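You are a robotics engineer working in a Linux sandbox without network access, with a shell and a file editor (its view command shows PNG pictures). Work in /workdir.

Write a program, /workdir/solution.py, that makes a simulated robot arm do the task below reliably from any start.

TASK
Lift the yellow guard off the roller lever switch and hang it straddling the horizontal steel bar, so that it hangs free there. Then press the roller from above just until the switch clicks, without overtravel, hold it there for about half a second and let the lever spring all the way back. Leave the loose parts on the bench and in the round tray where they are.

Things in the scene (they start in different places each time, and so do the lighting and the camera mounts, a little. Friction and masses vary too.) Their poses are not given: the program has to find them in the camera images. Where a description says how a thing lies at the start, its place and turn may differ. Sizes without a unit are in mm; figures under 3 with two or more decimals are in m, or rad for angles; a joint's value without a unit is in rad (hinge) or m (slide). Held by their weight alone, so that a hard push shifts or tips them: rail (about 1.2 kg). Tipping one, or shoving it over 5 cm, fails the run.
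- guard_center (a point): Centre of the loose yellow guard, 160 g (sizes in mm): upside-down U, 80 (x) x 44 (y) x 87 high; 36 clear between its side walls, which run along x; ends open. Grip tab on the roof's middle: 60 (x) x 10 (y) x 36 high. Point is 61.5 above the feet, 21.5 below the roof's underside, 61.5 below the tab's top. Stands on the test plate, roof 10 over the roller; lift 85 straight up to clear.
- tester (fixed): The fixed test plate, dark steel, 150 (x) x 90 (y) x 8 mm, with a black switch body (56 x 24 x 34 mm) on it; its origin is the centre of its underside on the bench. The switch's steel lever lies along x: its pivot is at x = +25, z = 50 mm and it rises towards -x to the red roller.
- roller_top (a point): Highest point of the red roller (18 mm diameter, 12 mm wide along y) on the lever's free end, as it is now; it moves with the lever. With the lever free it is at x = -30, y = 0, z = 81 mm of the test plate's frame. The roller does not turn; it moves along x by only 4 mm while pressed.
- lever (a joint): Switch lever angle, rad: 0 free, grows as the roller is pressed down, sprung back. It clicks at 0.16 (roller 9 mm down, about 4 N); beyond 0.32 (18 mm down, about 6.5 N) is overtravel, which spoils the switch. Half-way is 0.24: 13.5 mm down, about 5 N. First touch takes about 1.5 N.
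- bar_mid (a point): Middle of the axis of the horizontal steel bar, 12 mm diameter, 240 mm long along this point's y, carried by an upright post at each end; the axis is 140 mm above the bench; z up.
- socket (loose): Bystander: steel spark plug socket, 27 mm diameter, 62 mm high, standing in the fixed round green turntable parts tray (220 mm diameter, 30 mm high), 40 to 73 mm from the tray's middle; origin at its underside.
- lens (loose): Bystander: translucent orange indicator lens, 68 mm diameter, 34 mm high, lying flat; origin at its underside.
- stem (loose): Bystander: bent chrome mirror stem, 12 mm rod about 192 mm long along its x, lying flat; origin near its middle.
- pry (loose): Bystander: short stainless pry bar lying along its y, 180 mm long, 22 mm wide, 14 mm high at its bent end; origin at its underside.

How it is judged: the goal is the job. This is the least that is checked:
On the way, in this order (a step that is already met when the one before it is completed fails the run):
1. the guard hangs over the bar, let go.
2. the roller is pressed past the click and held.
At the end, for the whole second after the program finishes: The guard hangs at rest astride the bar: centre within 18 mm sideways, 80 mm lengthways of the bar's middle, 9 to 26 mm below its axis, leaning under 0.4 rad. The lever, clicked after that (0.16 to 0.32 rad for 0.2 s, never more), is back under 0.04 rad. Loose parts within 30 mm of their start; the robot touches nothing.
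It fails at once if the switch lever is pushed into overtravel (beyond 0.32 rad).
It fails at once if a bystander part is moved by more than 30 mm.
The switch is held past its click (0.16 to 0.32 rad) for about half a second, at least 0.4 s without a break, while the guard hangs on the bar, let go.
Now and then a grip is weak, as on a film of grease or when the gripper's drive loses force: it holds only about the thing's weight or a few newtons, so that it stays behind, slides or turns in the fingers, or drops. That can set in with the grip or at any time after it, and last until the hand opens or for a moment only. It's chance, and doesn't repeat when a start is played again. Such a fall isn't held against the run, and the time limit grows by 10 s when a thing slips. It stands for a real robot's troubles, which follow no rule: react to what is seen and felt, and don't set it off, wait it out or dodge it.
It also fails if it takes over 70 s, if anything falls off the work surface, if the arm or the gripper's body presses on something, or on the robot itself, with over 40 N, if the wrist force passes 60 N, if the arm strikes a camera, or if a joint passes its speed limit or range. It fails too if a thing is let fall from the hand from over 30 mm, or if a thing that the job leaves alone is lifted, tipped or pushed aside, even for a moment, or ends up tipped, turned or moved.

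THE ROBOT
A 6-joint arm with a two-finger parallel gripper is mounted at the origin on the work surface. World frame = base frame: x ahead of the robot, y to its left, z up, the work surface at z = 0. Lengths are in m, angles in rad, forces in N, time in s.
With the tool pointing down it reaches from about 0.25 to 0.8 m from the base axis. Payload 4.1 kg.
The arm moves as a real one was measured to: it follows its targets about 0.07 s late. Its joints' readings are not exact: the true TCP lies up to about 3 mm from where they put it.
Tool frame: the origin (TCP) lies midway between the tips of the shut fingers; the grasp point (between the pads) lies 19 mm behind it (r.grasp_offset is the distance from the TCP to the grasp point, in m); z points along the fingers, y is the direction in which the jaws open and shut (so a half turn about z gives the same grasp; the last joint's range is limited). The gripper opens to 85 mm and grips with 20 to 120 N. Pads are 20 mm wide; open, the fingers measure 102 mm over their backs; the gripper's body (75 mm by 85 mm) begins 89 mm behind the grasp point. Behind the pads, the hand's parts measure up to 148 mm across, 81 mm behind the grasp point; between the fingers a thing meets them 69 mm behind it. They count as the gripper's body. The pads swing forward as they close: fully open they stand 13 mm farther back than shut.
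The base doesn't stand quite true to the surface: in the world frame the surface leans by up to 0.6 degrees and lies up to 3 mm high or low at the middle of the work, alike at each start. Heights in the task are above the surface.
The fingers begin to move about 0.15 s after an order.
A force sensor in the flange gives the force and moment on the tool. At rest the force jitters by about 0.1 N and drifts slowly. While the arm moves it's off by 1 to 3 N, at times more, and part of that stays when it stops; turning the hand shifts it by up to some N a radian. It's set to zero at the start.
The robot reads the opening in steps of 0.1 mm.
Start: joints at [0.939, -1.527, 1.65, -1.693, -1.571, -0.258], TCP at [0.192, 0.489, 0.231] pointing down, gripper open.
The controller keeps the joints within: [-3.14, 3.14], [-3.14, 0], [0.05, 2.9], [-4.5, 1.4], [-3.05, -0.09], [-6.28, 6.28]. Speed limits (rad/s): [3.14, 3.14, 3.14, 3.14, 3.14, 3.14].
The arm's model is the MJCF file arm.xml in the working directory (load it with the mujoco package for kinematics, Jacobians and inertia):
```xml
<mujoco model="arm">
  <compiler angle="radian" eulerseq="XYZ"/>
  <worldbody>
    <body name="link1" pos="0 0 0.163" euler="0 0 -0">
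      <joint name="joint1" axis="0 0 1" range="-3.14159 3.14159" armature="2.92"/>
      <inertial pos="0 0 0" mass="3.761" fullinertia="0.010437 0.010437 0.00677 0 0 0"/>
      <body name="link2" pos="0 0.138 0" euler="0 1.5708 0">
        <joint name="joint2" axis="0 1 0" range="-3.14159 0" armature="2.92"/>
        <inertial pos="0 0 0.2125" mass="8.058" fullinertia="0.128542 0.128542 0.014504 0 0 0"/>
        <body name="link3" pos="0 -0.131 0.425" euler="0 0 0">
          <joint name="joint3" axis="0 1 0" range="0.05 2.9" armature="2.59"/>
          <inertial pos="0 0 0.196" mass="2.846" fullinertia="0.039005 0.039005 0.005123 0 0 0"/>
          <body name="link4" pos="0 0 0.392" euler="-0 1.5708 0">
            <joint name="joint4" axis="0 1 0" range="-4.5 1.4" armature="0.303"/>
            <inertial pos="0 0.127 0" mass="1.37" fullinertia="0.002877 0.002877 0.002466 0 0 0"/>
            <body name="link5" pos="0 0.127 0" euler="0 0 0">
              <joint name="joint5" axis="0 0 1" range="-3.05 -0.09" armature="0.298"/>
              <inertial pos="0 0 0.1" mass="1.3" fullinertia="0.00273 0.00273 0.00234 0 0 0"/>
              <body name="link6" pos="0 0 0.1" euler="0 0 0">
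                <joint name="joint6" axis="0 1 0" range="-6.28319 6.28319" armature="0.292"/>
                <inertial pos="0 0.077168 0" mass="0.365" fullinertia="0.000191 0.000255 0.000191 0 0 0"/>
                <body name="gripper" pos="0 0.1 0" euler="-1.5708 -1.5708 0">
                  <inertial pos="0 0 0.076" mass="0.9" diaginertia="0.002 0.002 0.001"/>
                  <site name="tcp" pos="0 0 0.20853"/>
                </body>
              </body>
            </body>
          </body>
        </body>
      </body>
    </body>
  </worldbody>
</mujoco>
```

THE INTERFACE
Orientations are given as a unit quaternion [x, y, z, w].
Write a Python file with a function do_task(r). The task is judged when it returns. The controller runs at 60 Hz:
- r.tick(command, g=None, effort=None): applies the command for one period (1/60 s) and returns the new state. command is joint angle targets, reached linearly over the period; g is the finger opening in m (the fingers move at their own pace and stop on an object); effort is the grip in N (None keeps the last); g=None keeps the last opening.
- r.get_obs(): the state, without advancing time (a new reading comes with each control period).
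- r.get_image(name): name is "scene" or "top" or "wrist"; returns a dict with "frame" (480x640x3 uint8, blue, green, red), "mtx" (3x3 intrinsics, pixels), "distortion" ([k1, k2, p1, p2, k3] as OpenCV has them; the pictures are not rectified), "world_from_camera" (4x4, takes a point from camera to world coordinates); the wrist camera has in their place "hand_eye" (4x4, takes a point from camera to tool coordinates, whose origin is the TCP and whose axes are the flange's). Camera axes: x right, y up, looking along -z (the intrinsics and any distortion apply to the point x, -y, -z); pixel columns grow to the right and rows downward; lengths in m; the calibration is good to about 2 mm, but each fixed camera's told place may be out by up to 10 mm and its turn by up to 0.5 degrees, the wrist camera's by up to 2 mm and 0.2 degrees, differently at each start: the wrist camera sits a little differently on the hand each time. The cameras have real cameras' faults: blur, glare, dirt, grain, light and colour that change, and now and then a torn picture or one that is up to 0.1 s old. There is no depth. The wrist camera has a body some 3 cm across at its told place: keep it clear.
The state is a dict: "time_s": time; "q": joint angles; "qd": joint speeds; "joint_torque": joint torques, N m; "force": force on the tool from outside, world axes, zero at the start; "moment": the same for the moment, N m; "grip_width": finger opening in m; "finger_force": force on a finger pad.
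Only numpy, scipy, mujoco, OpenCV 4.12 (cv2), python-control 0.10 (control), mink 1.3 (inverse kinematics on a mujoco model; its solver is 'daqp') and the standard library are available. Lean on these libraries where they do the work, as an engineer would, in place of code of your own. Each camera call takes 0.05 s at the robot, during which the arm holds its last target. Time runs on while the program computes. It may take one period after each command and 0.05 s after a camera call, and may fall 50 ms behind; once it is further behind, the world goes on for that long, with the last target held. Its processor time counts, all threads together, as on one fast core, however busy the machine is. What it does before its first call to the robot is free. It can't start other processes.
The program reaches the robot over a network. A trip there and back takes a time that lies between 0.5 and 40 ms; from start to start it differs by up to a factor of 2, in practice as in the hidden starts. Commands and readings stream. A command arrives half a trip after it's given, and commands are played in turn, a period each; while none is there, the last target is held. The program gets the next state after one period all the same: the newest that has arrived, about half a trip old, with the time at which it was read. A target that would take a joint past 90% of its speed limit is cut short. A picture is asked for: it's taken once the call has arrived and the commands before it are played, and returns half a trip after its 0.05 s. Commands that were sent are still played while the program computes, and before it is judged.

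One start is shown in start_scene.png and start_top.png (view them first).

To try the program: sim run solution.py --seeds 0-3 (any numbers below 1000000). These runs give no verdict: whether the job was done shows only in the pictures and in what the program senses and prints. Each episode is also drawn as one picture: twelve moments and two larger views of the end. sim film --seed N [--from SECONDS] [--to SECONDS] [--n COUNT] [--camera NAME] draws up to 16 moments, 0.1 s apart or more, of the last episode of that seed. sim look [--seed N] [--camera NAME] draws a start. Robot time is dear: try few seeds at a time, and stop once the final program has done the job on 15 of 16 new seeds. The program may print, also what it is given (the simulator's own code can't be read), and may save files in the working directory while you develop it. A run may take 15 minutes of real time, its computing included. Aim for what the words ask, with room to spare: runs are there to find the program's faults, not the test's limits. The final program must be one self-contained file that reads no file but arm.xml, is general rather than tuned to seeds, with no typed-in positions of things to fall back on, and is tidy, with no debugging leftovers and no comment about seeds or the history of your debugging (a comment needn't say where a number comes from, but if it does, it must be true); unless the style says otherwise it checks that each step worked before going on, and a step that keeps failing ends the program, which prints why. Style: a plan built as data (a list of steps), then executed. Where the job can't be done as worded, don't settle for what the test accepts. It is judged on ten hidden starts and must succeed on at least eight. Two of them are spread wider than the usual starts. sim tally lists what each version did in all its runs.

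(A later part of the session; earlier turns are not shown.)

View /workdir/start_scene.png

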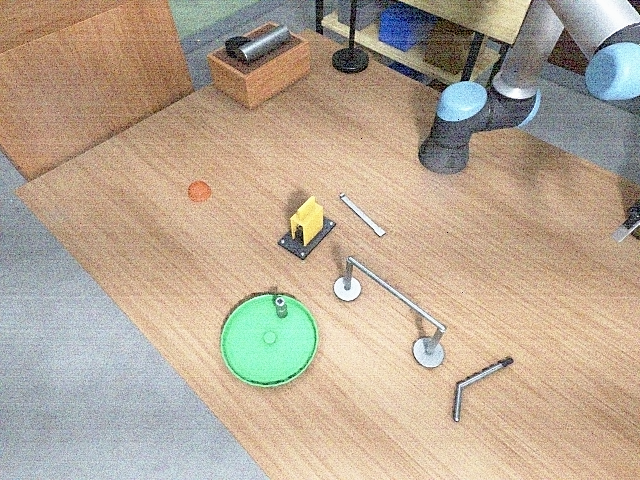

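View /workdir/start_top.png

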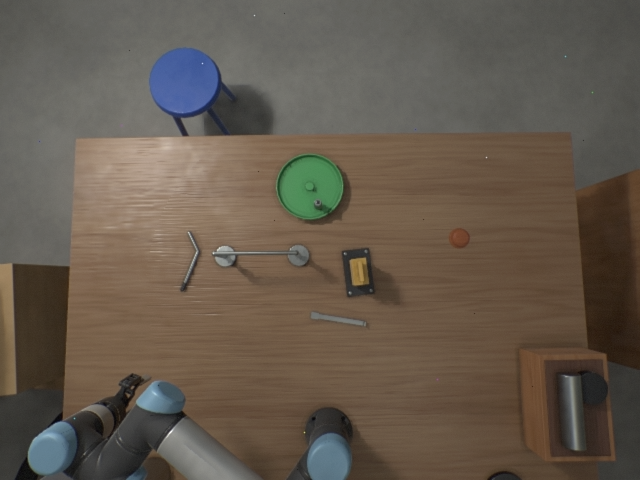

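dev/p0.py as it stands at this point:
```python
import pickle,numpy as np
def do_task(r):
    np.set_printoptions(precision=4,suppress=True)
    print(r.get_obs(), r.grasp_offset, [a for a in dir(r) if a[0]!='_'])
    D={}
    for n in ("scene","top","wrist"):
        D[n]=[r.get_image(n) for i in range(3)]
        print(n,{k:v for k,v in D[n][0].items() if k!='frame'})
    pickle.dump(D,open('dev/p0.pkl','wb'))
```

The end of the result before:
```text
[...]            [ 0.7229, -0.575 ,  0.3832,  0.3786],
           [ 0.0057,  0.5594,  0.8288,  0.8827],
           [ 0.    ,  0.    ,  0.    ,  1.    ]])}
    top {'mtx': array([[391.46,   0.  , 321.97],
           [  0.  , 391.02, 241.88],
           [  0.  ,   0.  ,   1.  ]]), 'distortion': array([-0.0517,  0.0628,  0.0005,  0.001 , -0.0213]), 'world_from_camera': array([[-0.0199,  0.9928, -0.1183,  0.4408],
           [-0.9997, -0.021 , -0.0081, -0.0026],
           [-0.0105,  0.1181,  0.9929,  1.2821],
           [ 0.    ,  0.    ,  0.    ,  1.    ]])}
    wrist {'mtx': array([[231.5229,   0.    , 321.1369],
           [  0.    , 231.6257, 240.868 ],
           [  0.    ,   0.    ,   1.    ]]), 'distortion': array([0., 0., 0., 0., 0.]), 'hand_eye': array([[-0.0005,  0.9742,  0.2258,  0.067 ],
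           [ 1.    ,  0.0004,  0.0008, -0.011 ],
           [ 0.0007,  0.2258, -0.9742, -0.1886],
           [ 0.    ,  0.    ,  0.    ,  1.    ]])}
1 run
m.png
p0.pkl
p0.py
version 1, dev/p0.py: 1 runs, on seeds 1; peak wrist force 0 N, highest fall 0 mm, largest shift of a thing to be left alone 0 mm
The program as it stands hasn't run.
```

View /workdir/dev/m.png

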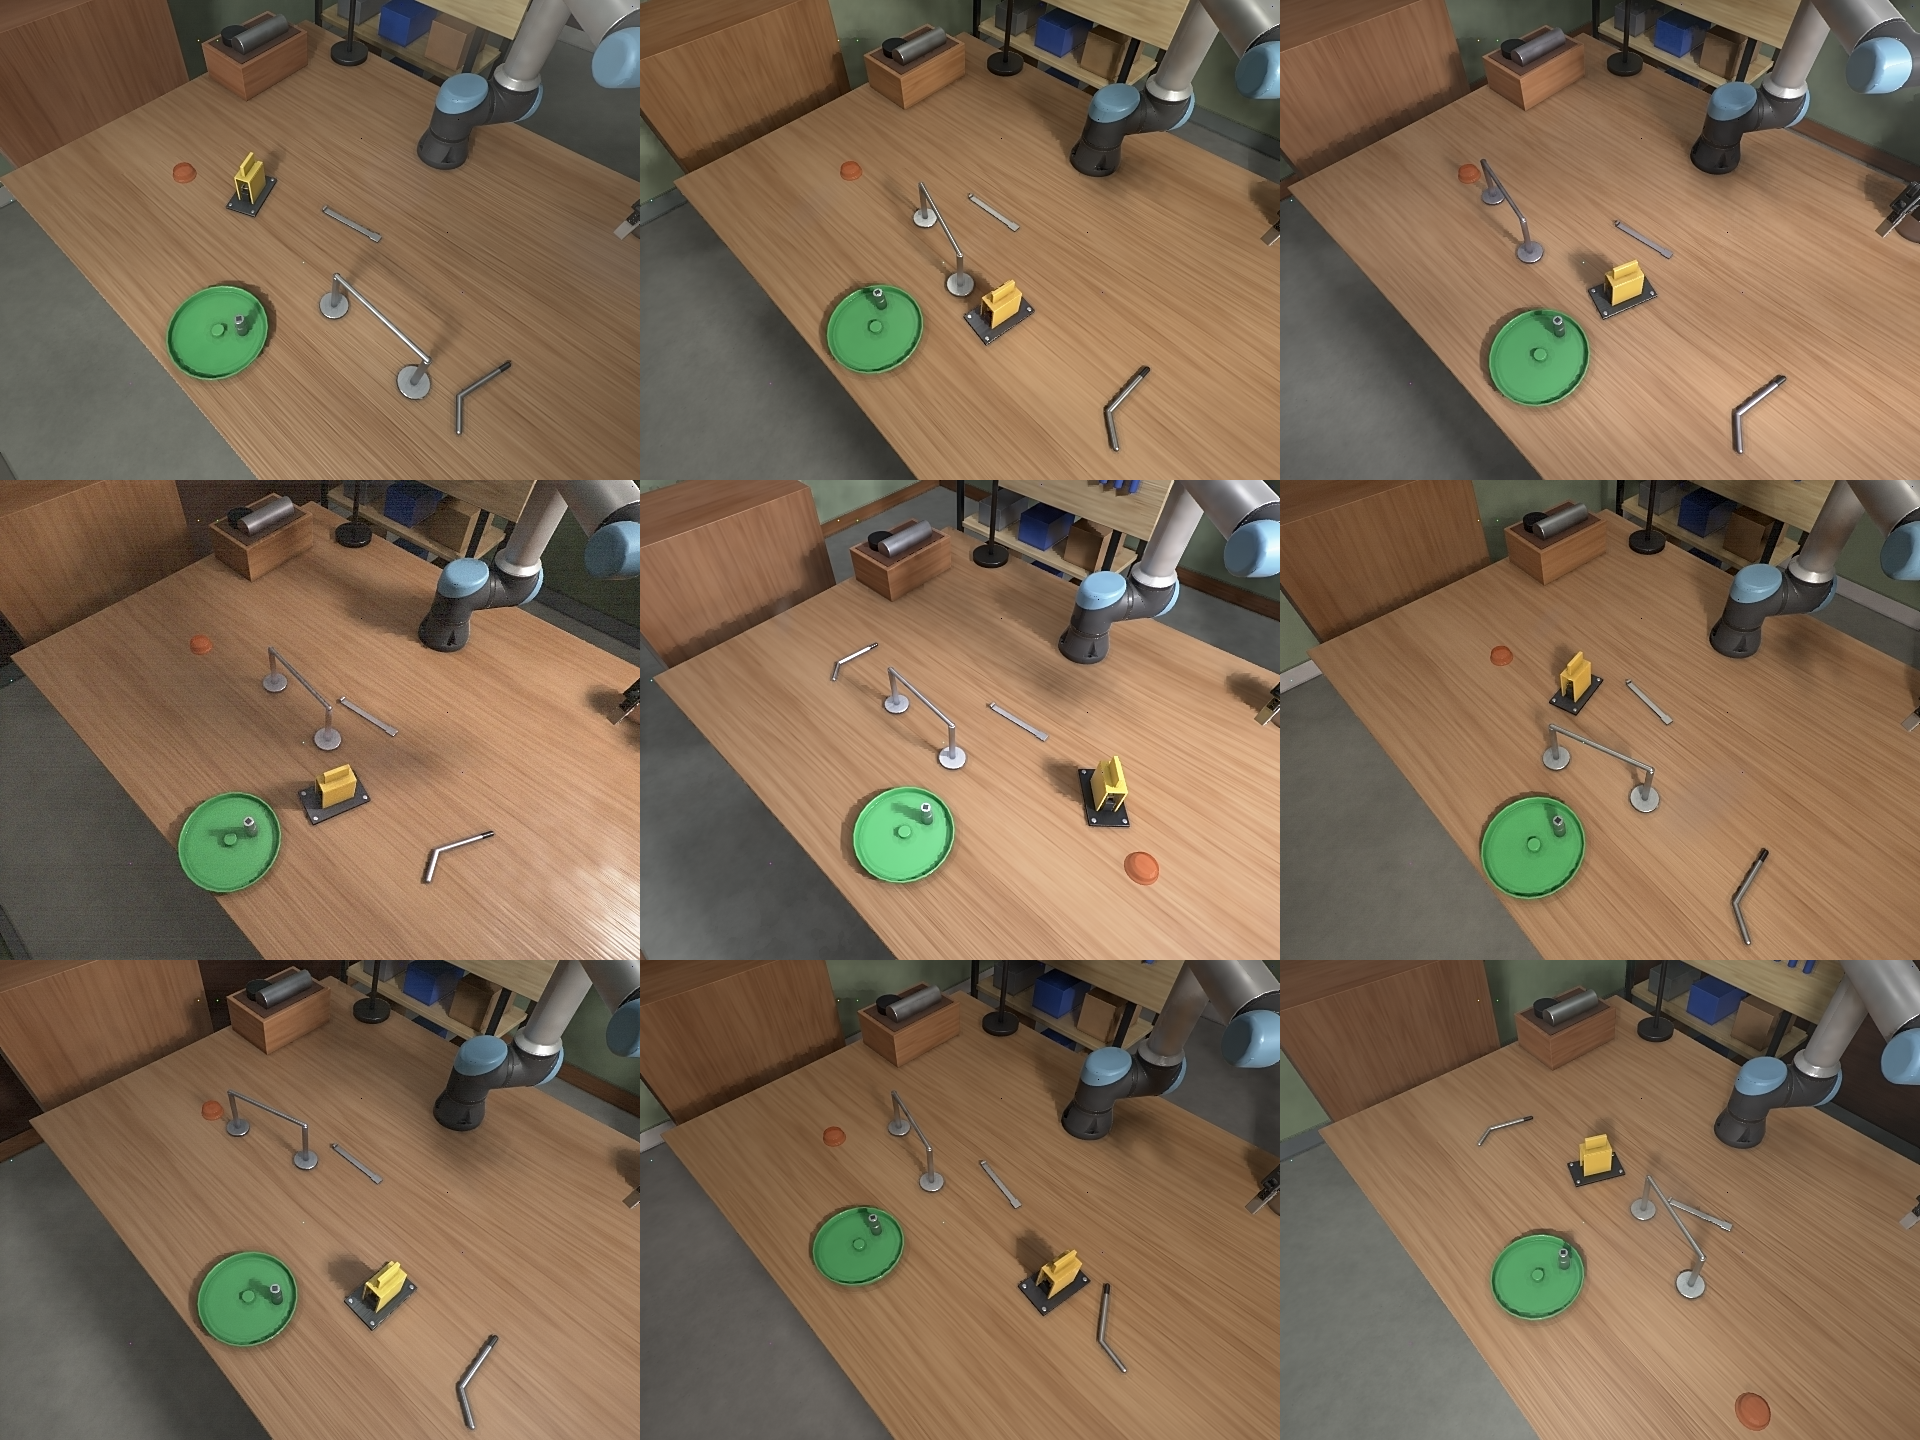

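```bash
cd /workdir; cat > dev/base.py <<'E'
import cv2, mink, mujoco, numpy as np
from scipy import ndimage
from scipy.spatial.transform import Rotation
cv2.setNumThreads(1)
DT=1/60
def pose(p=(0,0,0),R=np.eye(3)):
    T=np.eye(4);T[:3,:3]=R;T[:3,3]=p;return T
def turn(a,x): return Rotation.from_euler(a,x).as_matrix()
def down(p,yaw): return pose(p,turn('z',yaw)@turn('x',np.pi))
class Arm:
    def __init__(s,r):
        s.model=mujoco.MjModel.from_xml_path('arm.xml');s.cfg=mink.Configuration(s.model)
        s.task=mink.FrameTask('tcp','site',1.,.3);s.r=r;s.state=r.get_obs();s.q=s.state['q'].copy()
    def fk(s,q):
        s.cfg.update(q);return s.cfg.get_transform_frame_to_world('tcp','site').as_matrix()
    def ik(s,T,q):
        s.cfg.update(q);s.task.set_target(mink.SE3.from_matrix(T))
        for _ in range(20):
            s.cfg.integrate_inplace(mink.solve_ik(s.cfg,[s.task],1.,'daqp',1e-6),1.)
            if np.linalg.norm(s.task.compute_error(s.cfg))<1e-4:break
        return s.cfg.q
    def tick(s,q=None,g=None,e=None):
        if q is not None:s.q=q
        s.state=s.r.tick(s.q,g,e);LOG.append((s.q,s.state))
    def wait(s,t):
        for _ in range(round(t/DT)):s.tick()
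    def move(s,T,v=.35):
        A=s.fk(s.q);w=Rotation.from_matrix(T[:3,:3]@A[:3,:3].T).as_rotvec();d=T[:3,3]-A[:3,3]
        n=int(max(np.linalg.norm(d)/v,np.linalg.norm(w)/1.,np.sqrt(np.linalg.norm(d)*5.8/2),.2)/DT)
        for u in np.arange(1,n+1)/n:
            k=u**3*(10-15*u+6*u*u)
            s.tick(s.ik(pose(A[:3,3]+k*d,Rotation.from_rotvec(k*w).as_matrix()@A[:3,:3]),s.q))
LOG=[]
class View:
    def __init__(s,image,K,dist,T): s.image,s.K,s.dist,s.T=image,K,dist,T
    def project(s,P):
        P=np.asarray(P,float);c=(P.reshape(-1,3)-s.T[:3,3])@s.T[:3,:3]*[1,-1,-1]
        return cv2.projectPoints(c,np.zeros(3),np.zeros(3),s.K,s.dist)[0].reshape(P.shape[:-1]+(2,))
    def plan(s,F,origin,cell,shape):
        R=np.diag([1,-1,-1])@s.T[:3,:3].T
        H=R@np.column_stack([[0,cell,0],[cell,0,0],np.asarray(origin)-s.T[:3,3]])
        m=cv2.initUndistortRectifyMap(s.K,s.dist,np.linalg.inv(H),np.eye(3),shape[::-1],cv2.CV_32FC1)
        return cv2.remap(F,*m,cv2.INTER_LINEAR)
def yellow(I):
    b,g,r=cv2.split(cv2.GaussianBlur(I.astype(np.float32),(0,0),.7))
    return (np.minimum(r,g)-b-abs(r-g))/(np.maximum(r,g)+20)
def steel(I):
    b,g,r=cv2.split(cv2.GaussianBlur(I.astype(np.float32),(0,0),.7))
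    w=(r-b)/(r+b+10)
    bg=cv2.medianBlur(np.uint8(np.clip(w,0,1)*255),81)/np.float32(255)
    return np.clip((bg-w)/(bg+.03),0,1)*(g<1.2*r+10)
def disc(rad,cell):
    n=int(rad*1.5/cell)+1;d=np.hypot(*np.mgrid[-n:n+1,-n:n+1])*cell
    a=d<rad*.95;b=(d>rad*1.1)&(d<rad*1.5);return np.float32(a/a.sum()-b/b.sum())
def coarse_guard(V):
    o=np.array([.15,-.7]);c=.005;sh=(160,280)
    S=sum(cv2.filter2D(v.plan(np.clip(yellow(v.image),0,.3),[*o,.07],c,sh),-1,disc(.045,c)) for v in V)
    return o+c*np.array(np.unravel_index(S.argmax(),sh)),S.max()
def coarse_rail(V):
    o=np.array([.15,-.7]);c=.005;sh=(160,280);Y=np.radians(np.arange(0,180,3));tot=0
    gx,gy=np.mgrid[-25:26,-25:26]*c
    for v in V:
        F=steel(v.image);feet=cv2.filter2D(v.plan(F,[*o,.008],c,sh),-1,disc(.035,c));bar=v.plan(F,[*o,.14],c,sh);S=[]
        for y in Y:
            u=np.array([np.cos(y),np.sin(y)]);al=abs(gx*u[0]+gy*u[1])<.115;ac=abs(gx*u[1]-gy*u[0])
            a=al*np.exp(-(ac/.005)**2);b=al*np.exp(-((ac-.018)/.005)**2)
            L=cv2.filter2D(bar,-1,np.float32(a/a.sum()-b/b.sum()))
            L=cv2.dilate(L,np.ones((3,3)))
            f=[cv2.warpAffine(feet,np.array([[1,0,k*u[1]],[0,1,k*u[0]]]),sh[::-1]) for k in(.12/c,-.12/c)]
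            S.append(np.cbrt(np.prod(np.maximum([L,*f],0),0)))
        S=np.array(S);i=np.unravel_index(S.argmax(),S.shape);print('  ',o+c*np.array(i[1:]),Y[i[0]],S.max())
        tot=tot+ndimage.maximum_filter(S,(3,5,5),mode='wrap')+.3*S
    i=np.unravel_index(tot.argmax(),tot.shape)
    return o+c*np.array(i[1:]),Y[i[0]],tot.max()
E
cat dev/base.py > dev/p1.py; cat >> dev/p1.py <<'E'
import pickle
def do_task(r):
    a=Arm(r);D=[]
    def look(n,tag):
        S=[r.get_image(n) for _ in range(3)];s=S[0];a.tick()
        T=a.fk(a.state['q'])@s['hand_eye'] if n=='wrist' else s['world_from_camera']
        x=(np.median([k['frame'] for k in S],0).astype(np.uint8),s['mtx'],s['distortion'],T)
        D.append((tag,x,a.fk(a.state['q'])));return View(*x)
    V=[look('top','top'),look('scene','scene')]
    g,sg=coarse_guard(V);b,y,sb=coarse_rail(V);a.tick();print(g,sg,b,y,sb,a.state['time_s'])
    B=pose([*b,0],turn('z',y))
    for d in ([-.07,.08,.23],[-.07,-.08,.23],[-.06,0,.22]):
        a.move(B@down(d,0));a.wait(.3);look('wrist','rail')
    G=pose([*g,0])
    for d in ([-.07,.08,.21],[-.07,-.08,.21],[-.04,0,.19]):
        a.move(G@down(d,0));a.wait(.3);look('wrist','guard')
    a.tick(g=0);a.wait(1);look('wrist','shut')
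    T=a.fk(a.q)
    for i in range(120):
        T[2,3]-=.01*DT;a.tick(a.ik(T,a.q))
    a.wait(.5)
    pickle.dump((D,LOG),open('dev/d1_%d_%d.pkl'%(g[0]*1000,g[1]*1000),'wb'))
E
cat > dev/t0.py <<'E'
from base import *
import pickle,time
D=pickle.load(open('dev/p0.pkl','rb'))
sc=dict(zip([1,2,4,6,8,9,10,11,12],open('dev/l.txt').read().split()))
for s in sc:
    V=[View(cv2.imread(f),D[n][0]['mtx'],D[n][0]['distortion'],D[n][0]['world_from_camera']) for n,f in(('top',f'pics/look_{s}.png'),('scene',sc[s]))]
    t=time.time();print(s,coarse_guard(V),coarse_rail(V),time.time()-t)
E
python dev/t0.py
```

```text
   [0.62 0.25] 1.5184364492350666 0.7211026
   [0.63  0.235] 1.5184364492350666 0.7465675
1 (array([ 0.51 , -0.285]), np.float32(0.3672328)) (array([0.625, 0.24 ]), np.float64(1.5184364492350666), np.float32(1.8544825)) 0.43171119689941406
   [ 0.57 -0.06] 1.1519173063162575 0.6162841
   [ 0.56  -0.045] 1.2042771838760873 0.50837135
2 (array([0.605, 0.175]), np.float32(0.21682428)) (array([ 0.57 , -0.055]), np.float64(1.2042771838760873), np.float32(1.4291961)) 0.3899729251861572
   [ 0.59 -0.26] 1.2566370614359172 0.61758405
   [ 0.63  -0.245] 1.3089969389957472 0.53517336
4 (array([0.575, 0.115]), np.float32(0.27520883)) (array([ 0.61, -0.25]), np.float64(1.3089969389957472), np.float32(0.9758502)) 0.39334678649902344
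   [ 0.505 -0.08 ] 1.413716694115407 0.6192222
   [ 0.52  -0.095] 1.413716694115407 0.5645608
6 (array([0.635, 0.145]), np.float32(0.22973615)) (array([ 0.51, -0.09]), np.float64(1.413716694115407), np.float32(1.426932)) 0.39221739768981934
   [ 0.565 -0.1  ] 1.413716694115407 0.6951128
   [ 0.595 -0.08 ] 1.5184364492350666 0.64585006
8 (array([0.43, 0.35]), np.float32(0.26085794)) (array([ 0.58 , -0.085]), np.float64(1.4660765716752369), np.float32(1.3914834)) 0.3859212398529053
   [0.63 0.08] 1.8849555921538759 0.6307095
   [0.63 0.08] 1.8849555921538759 0.61904174
9 (array([ 0.48 , -0.155]), np.float32(0.27489936)) (array([0.63, 0.08]), np.float64(1.8849555921538759), np.float32(1.6246767)) 0.3979935646057129
   [ 0.51 -0.26] 1.7802358370342162 0.73178643
   [ 0.465 -0.27 ] 1.7802358370342162 0.6716846
10 (array([0.64 , 0.255]), np.float32(0.25726837)) (array([ 0.48 , -0.265]), np.float64(1.8325957145940461), np.float32(1.0379269)) 0.41917943954467773
   [ 0.465 -0.265] 1.2566370614359172 0.5655367
   [ 0.485 -0.235] 1.2566370614359172 0.46838564
11 (array([0.51, 0.28]), np.float32(0.17625889)) (array([ 0.475, -0.25 ]), np.float64(1.2566370614359172), np.float32(1.2034)) 0.39627766609191895
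   [0.48 0.16] 1.2566370614359172 0.6297035
   [0.495 0.17 ] 1.2042771838760873 0.5497557
12 (array([ 0.43, -0.14]), np.float32(0.24686635)) (array([0.49 , 0.165]), np.float64(1.2042771838760873), np.float32(1.4814564)) 0.3885383605957031
```

```bash
cd /workdir; for s in 6 8 11; do sim run dev/p1.py --seeds $s; done; python -c "
import cv2,numpy as np,pickle,glob
R=[]
for f in sorted(glob.glob('dev/d1_*')):
    D,L=pickle.load(open(f,'rb'));R.append(np.vstack([D[i][1][0] for i in (2,4,5,7)]))
    print(np.array([s['force'][2] for q,s in L[-200::5]]).round(2))
cv2.imwrite('dev/m.png',np.hstack(R))"
```

View /workdir/dev/m.png

```text
seed 6: ran (14.93 s, 0.53 s of it while the program computed)
  peaks (forces smoothed over 0.04 s; joint_speed as a share of its limit): {'wrist_N': 2.44, 'joint_speed': 0.89}
  printed:
       [ 0.515 -0.11 ] 1.4660765716752369 0.61499745
       [ 0.525 -0.105] 1.4660765716752369 0.57921684
    [0.64 0.14] 0.25751242 [ 0.52  -0.105] 1.4660765716752369 1.5372869 0.9833
seed 6 drawn, picture: /workdir/pics/film_2_6.png
1 run
seed 8: ran (15.33 s, 0.53 s of it while the program computed)
  peaks (forces smoothed over 0.04 s; joint_speed as a share of its limit): {'wrist_N': 2.43, 'joint_speed': 0.9}
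  printed:
       [ 0.57  -0.135] 1.4660765716752369 0.70167476
       [ 0.58 -0.13] 1.4660765716752369 0.75717217
    [0.42 0.32] 0.2958944 [ 0.575 -0.135] 1.4660765716752369 1.8835763 0.9667
seed 8 drawn, picture: /workdir/pics/film_3_8.png
1 run
seed 11: ran (15.71 s, 0.53 s of it while the program computed)
  peaks (forces smoothed over 0.04 s; joint_speed as a share of its limit): {'wrist_N': 2.43, 'joint_speed': 0.86}
  printed:
       [ 0.465 -0.265] 1.3089969389957472 0.5592222
       [ 0.47 -0.27] 1.3089969389957472 0.5153247
    [0.49  0.275] 0.20692351 [ 0.465 -0.27 ] 1.2566370614359172 1.3865736 0.9667
seed 11 drawn, picture: /workdir/pics/film_4_11.png
1 run
[-0.2  -0.15  0.06 -0.11  0.13  0.2   0.16 -0.02  0.2   0.2  -0.03  0.21
  0.35  0.49  0.17  0.3   0.22  0.42  0.28  0.6   0.71  0.66  0.07  0.23
  0.23  0.31  0.17  0.15 -0.12  0.23 -0.27  0.27  0.38  0.28  0.24  0.28
  0.43  0.47  0.39  0.22]
[0.26 0.12 0.49 0.29 0.16 0.33 0.61 0.54 0.38 0.19 0.33 0.59 0.5  0.85
 0.35 0.44 0.65 0.71 0.37 0.09 0.16 0.35 0.48 0.07 0.24 0.38 0.82 0.25
 0.21 0.54 0.27 0.42 0.39 0.31 0.35 0.25 0.29 0.24 0.42 0.3 ]
[-0.01 -0.09 -0.03  0.24 -0.03  0.13  0.16  0.29  0.13  0.11  0.27  0.56
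  0.29  0.43  0.76  0.61  0.23  0.6   0.64  0.65  0.46  0.43  0.43  0.45
  0.56  0.74  0.66  0.8   0.75  0.31  0.38  0.55  0.25  0.08  0.21  0.16
  0.12  0.14  0.34  0.16]
```

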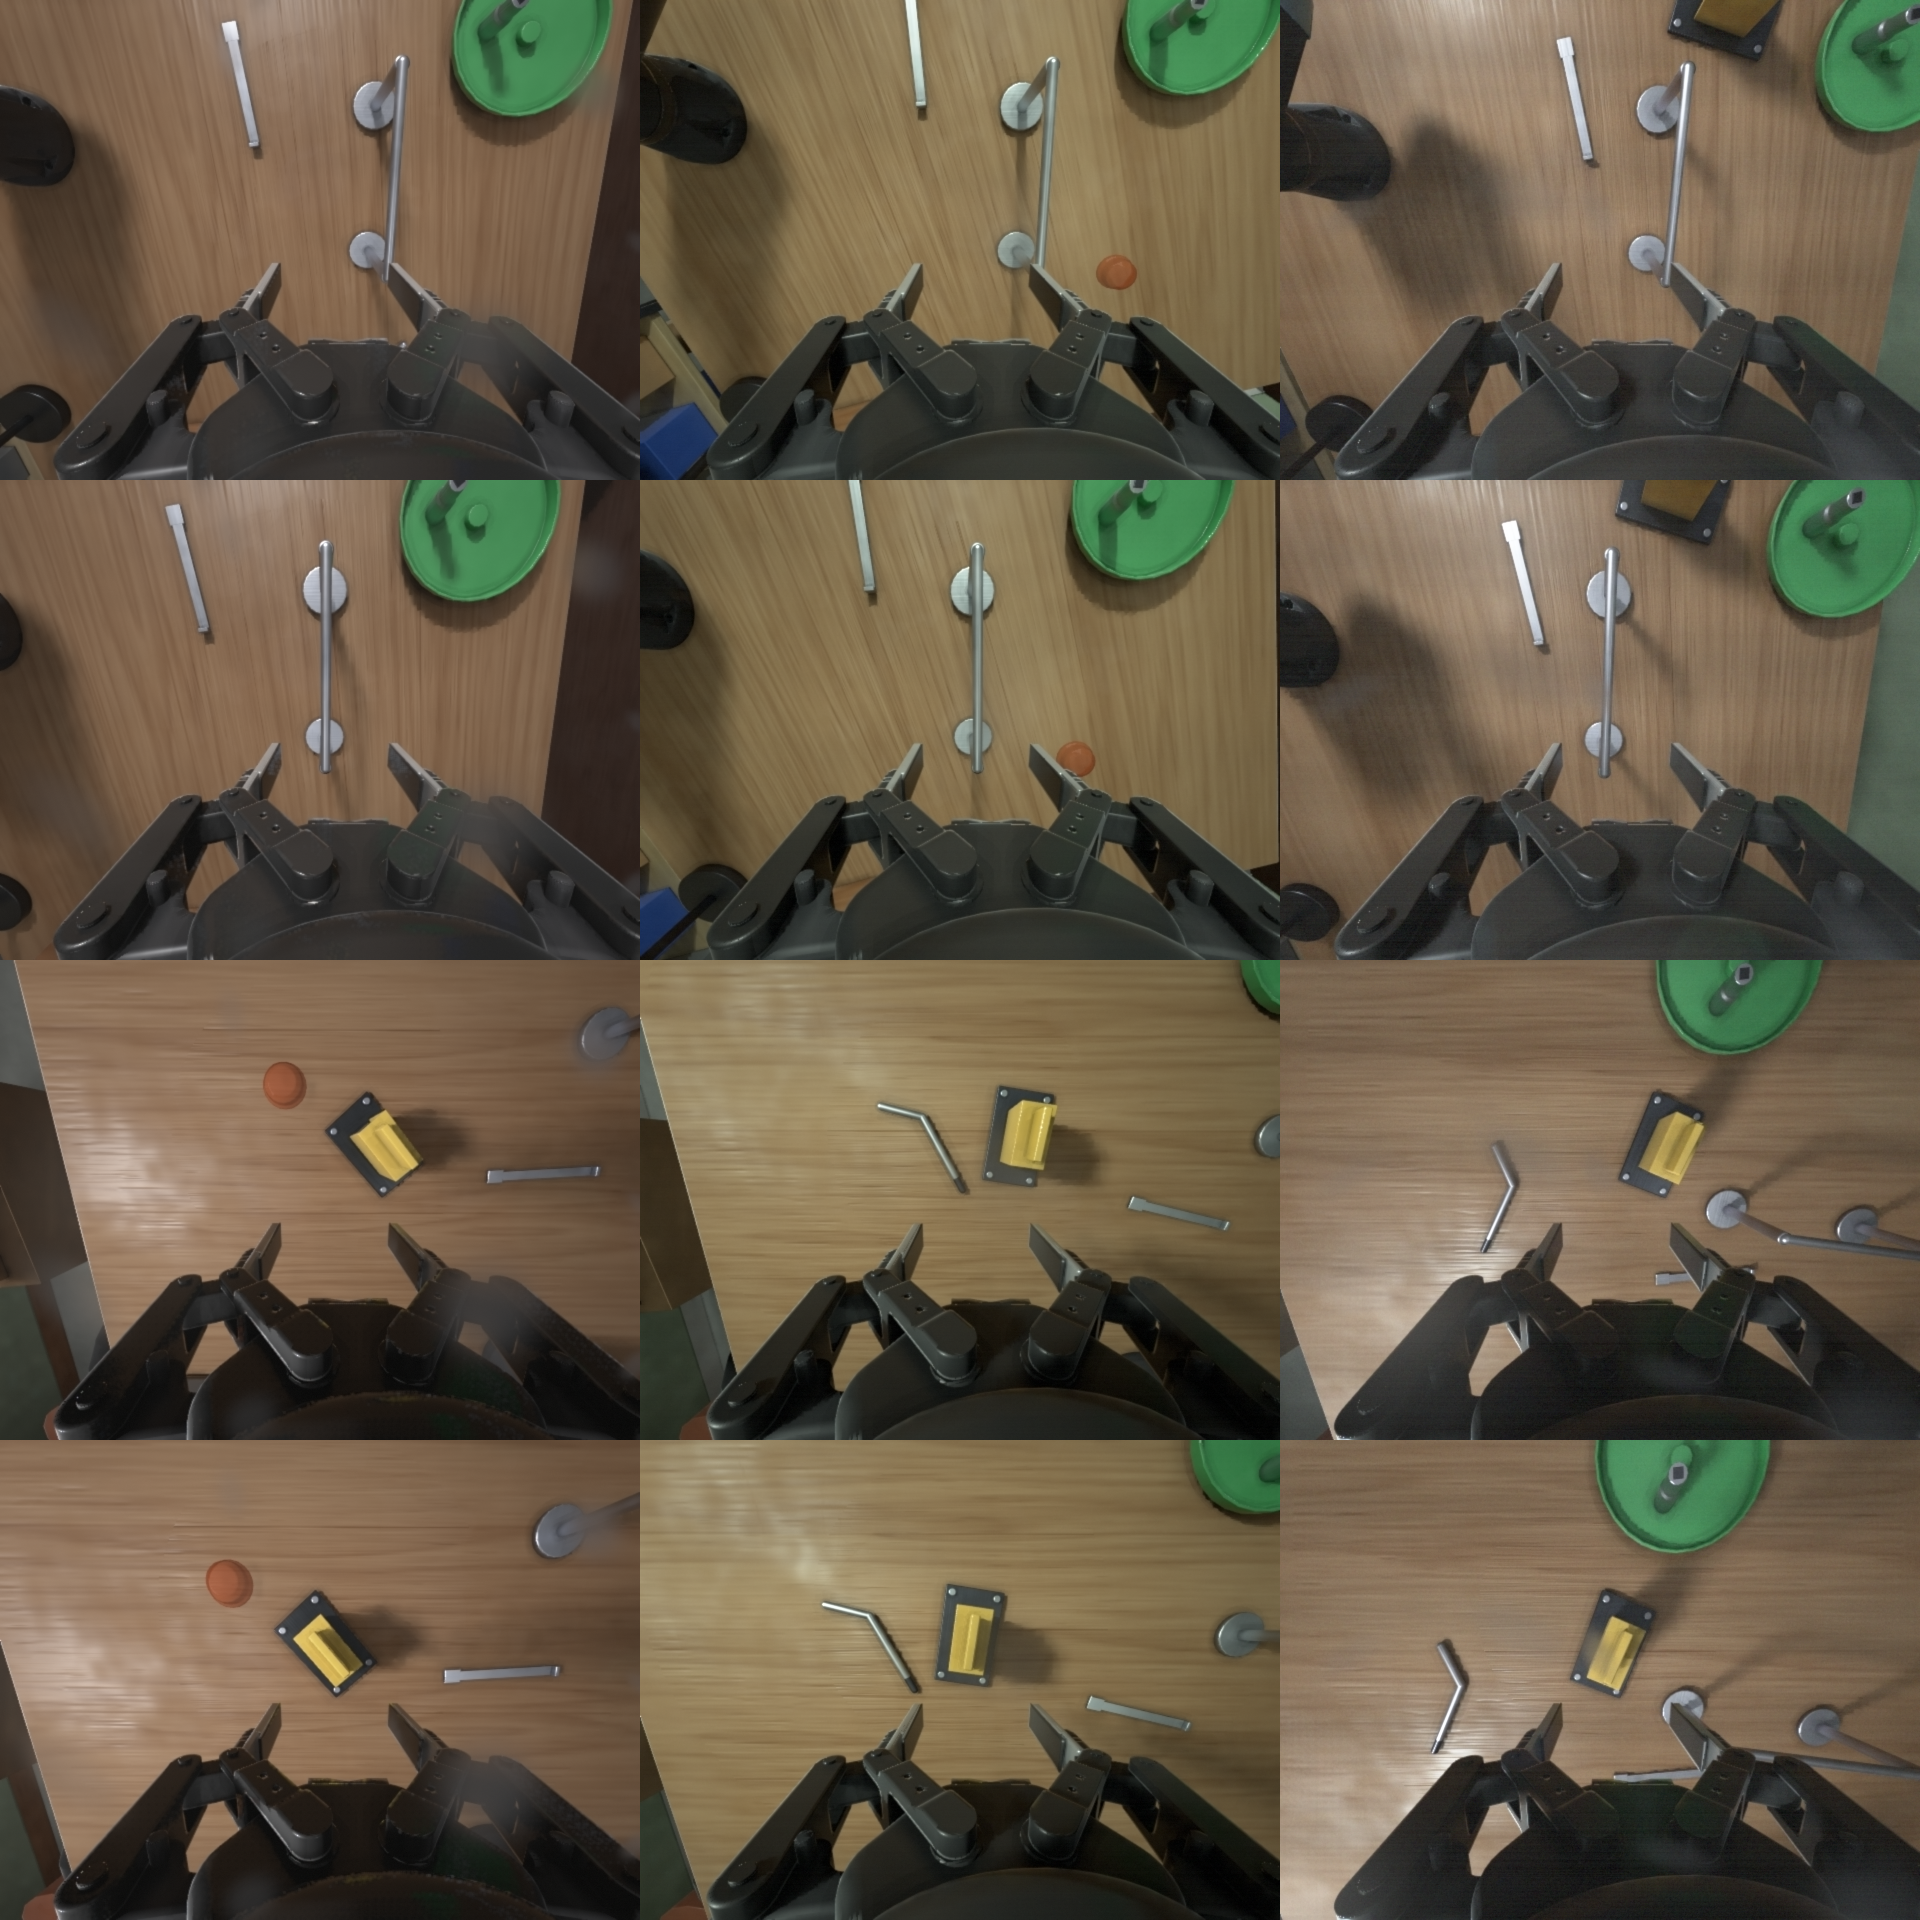

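```bash
cd /workdir; PYTHONPATH=dev python -c "
from base import *
import pickle,glob
R=[]
g=lambda F:cv2.cvtColor(np.uint8(np.clip(F,0,1)*255),cv2.COLOR_GRAY2BGR)
for f in sorted(glob.glob('dev/d1_*')):
    D,L=pickle.load(open(f,'rb'));a=D[3][1][0];b=D[6][1][0];c=D[8][1][0]
    R.append(np.hstack([cv2.resize(x[40:320,200:400],None,fx=2,fy=2) for x in (a,g(steel(a)),b,g(yellow(b)+.4),c)]))
cv2.imwrite('dev/m.png',np.vstack(R))"
```

View /workdir/dev/m.png

```text
Traceback (most recent call last):
  File "<string>", line 2, in <module>
    from base import *
  File "/workdir/dev/base.py", line 1, in <module>
    import cv2, mink, mujoco, numpy as np
ModuleNotFoundError: No module named 'cv2'
```

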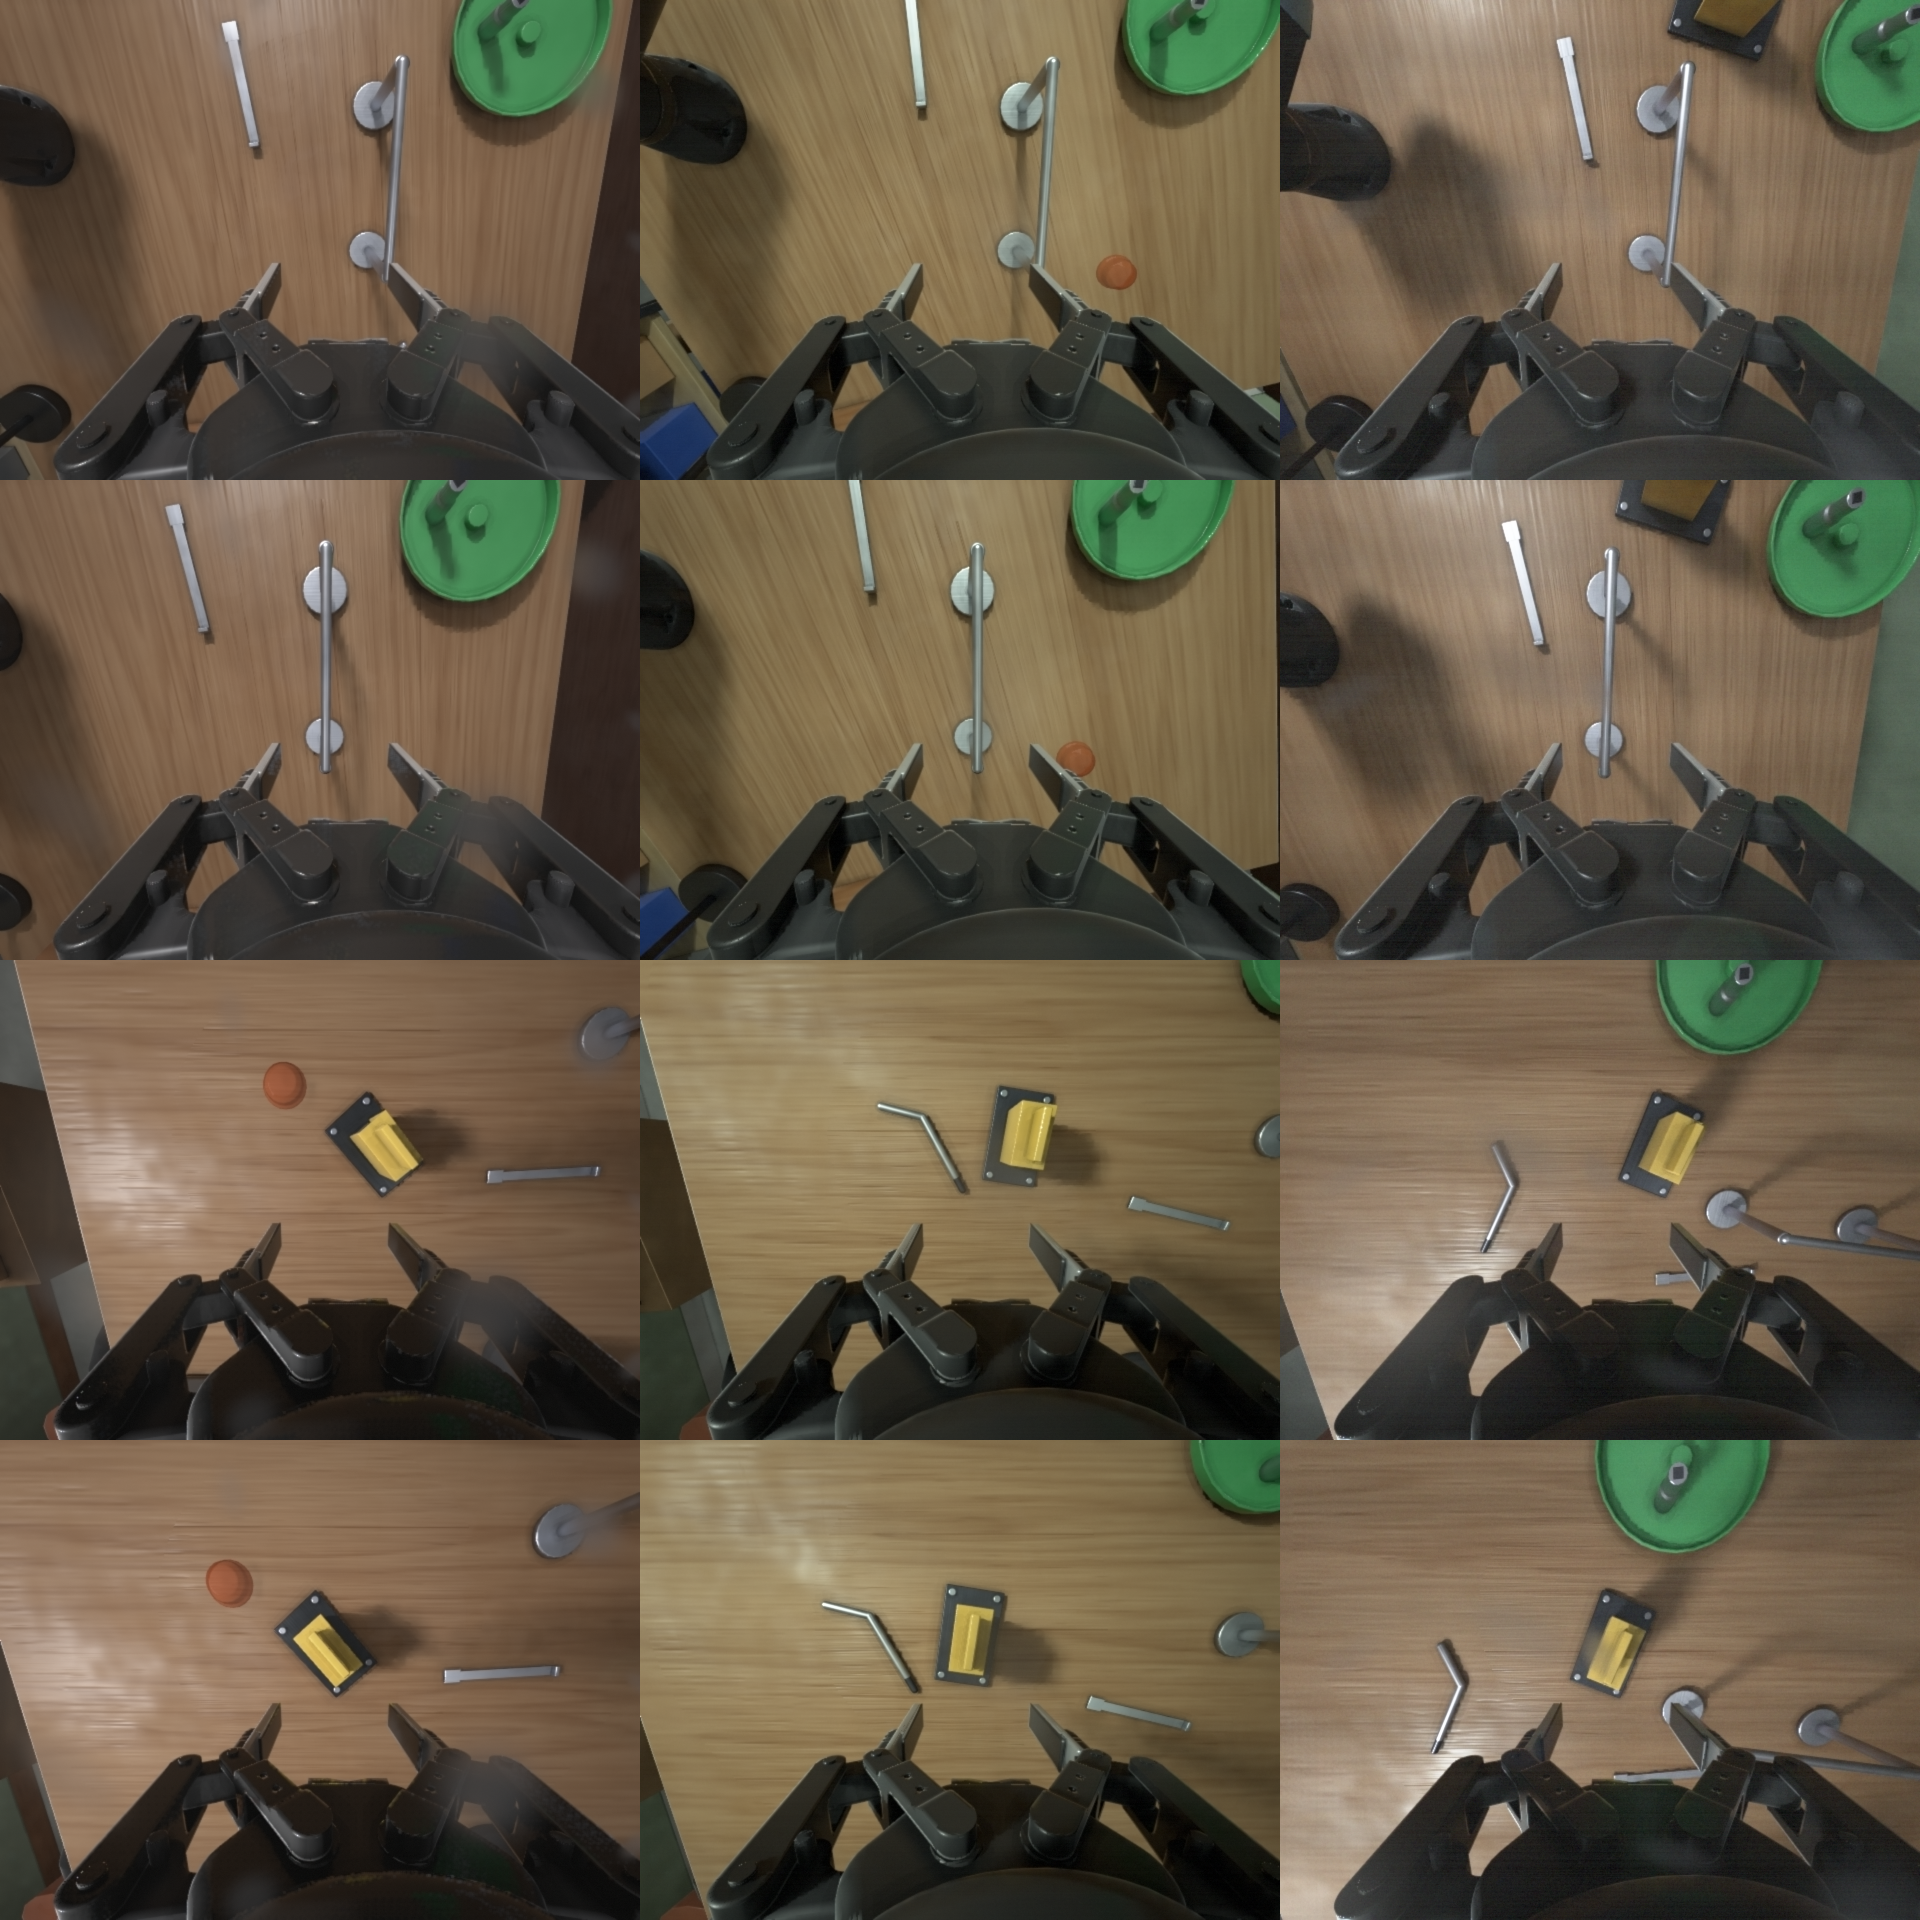

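```bash
cd /workdir; python -c "
from dev.base import *
import pickle,glob
R=[]
g=lambda F:cv2.cvtColor(np.uint8(np.clip(F,0,1)*255),cv2.COLOR_GRAY2BGR)
for f in sorted(glob.glob('dev/d1_*')):
    D,L=pickle.load(open(f,'rb'));a=D[3][1][0];b=D[6][1][0];c=D[8][1][0]
    R.append(np.hstack([cv2.resize(x[40:320,200:400],None,fx=1.6,fy=1.6) for x in (a,g(steel(a)),b,g(yellow(b)+.4),c)]))
cv2.imwrite('dev/m.png',np.vstack(R))"
```

View /workdir/dev/m.png

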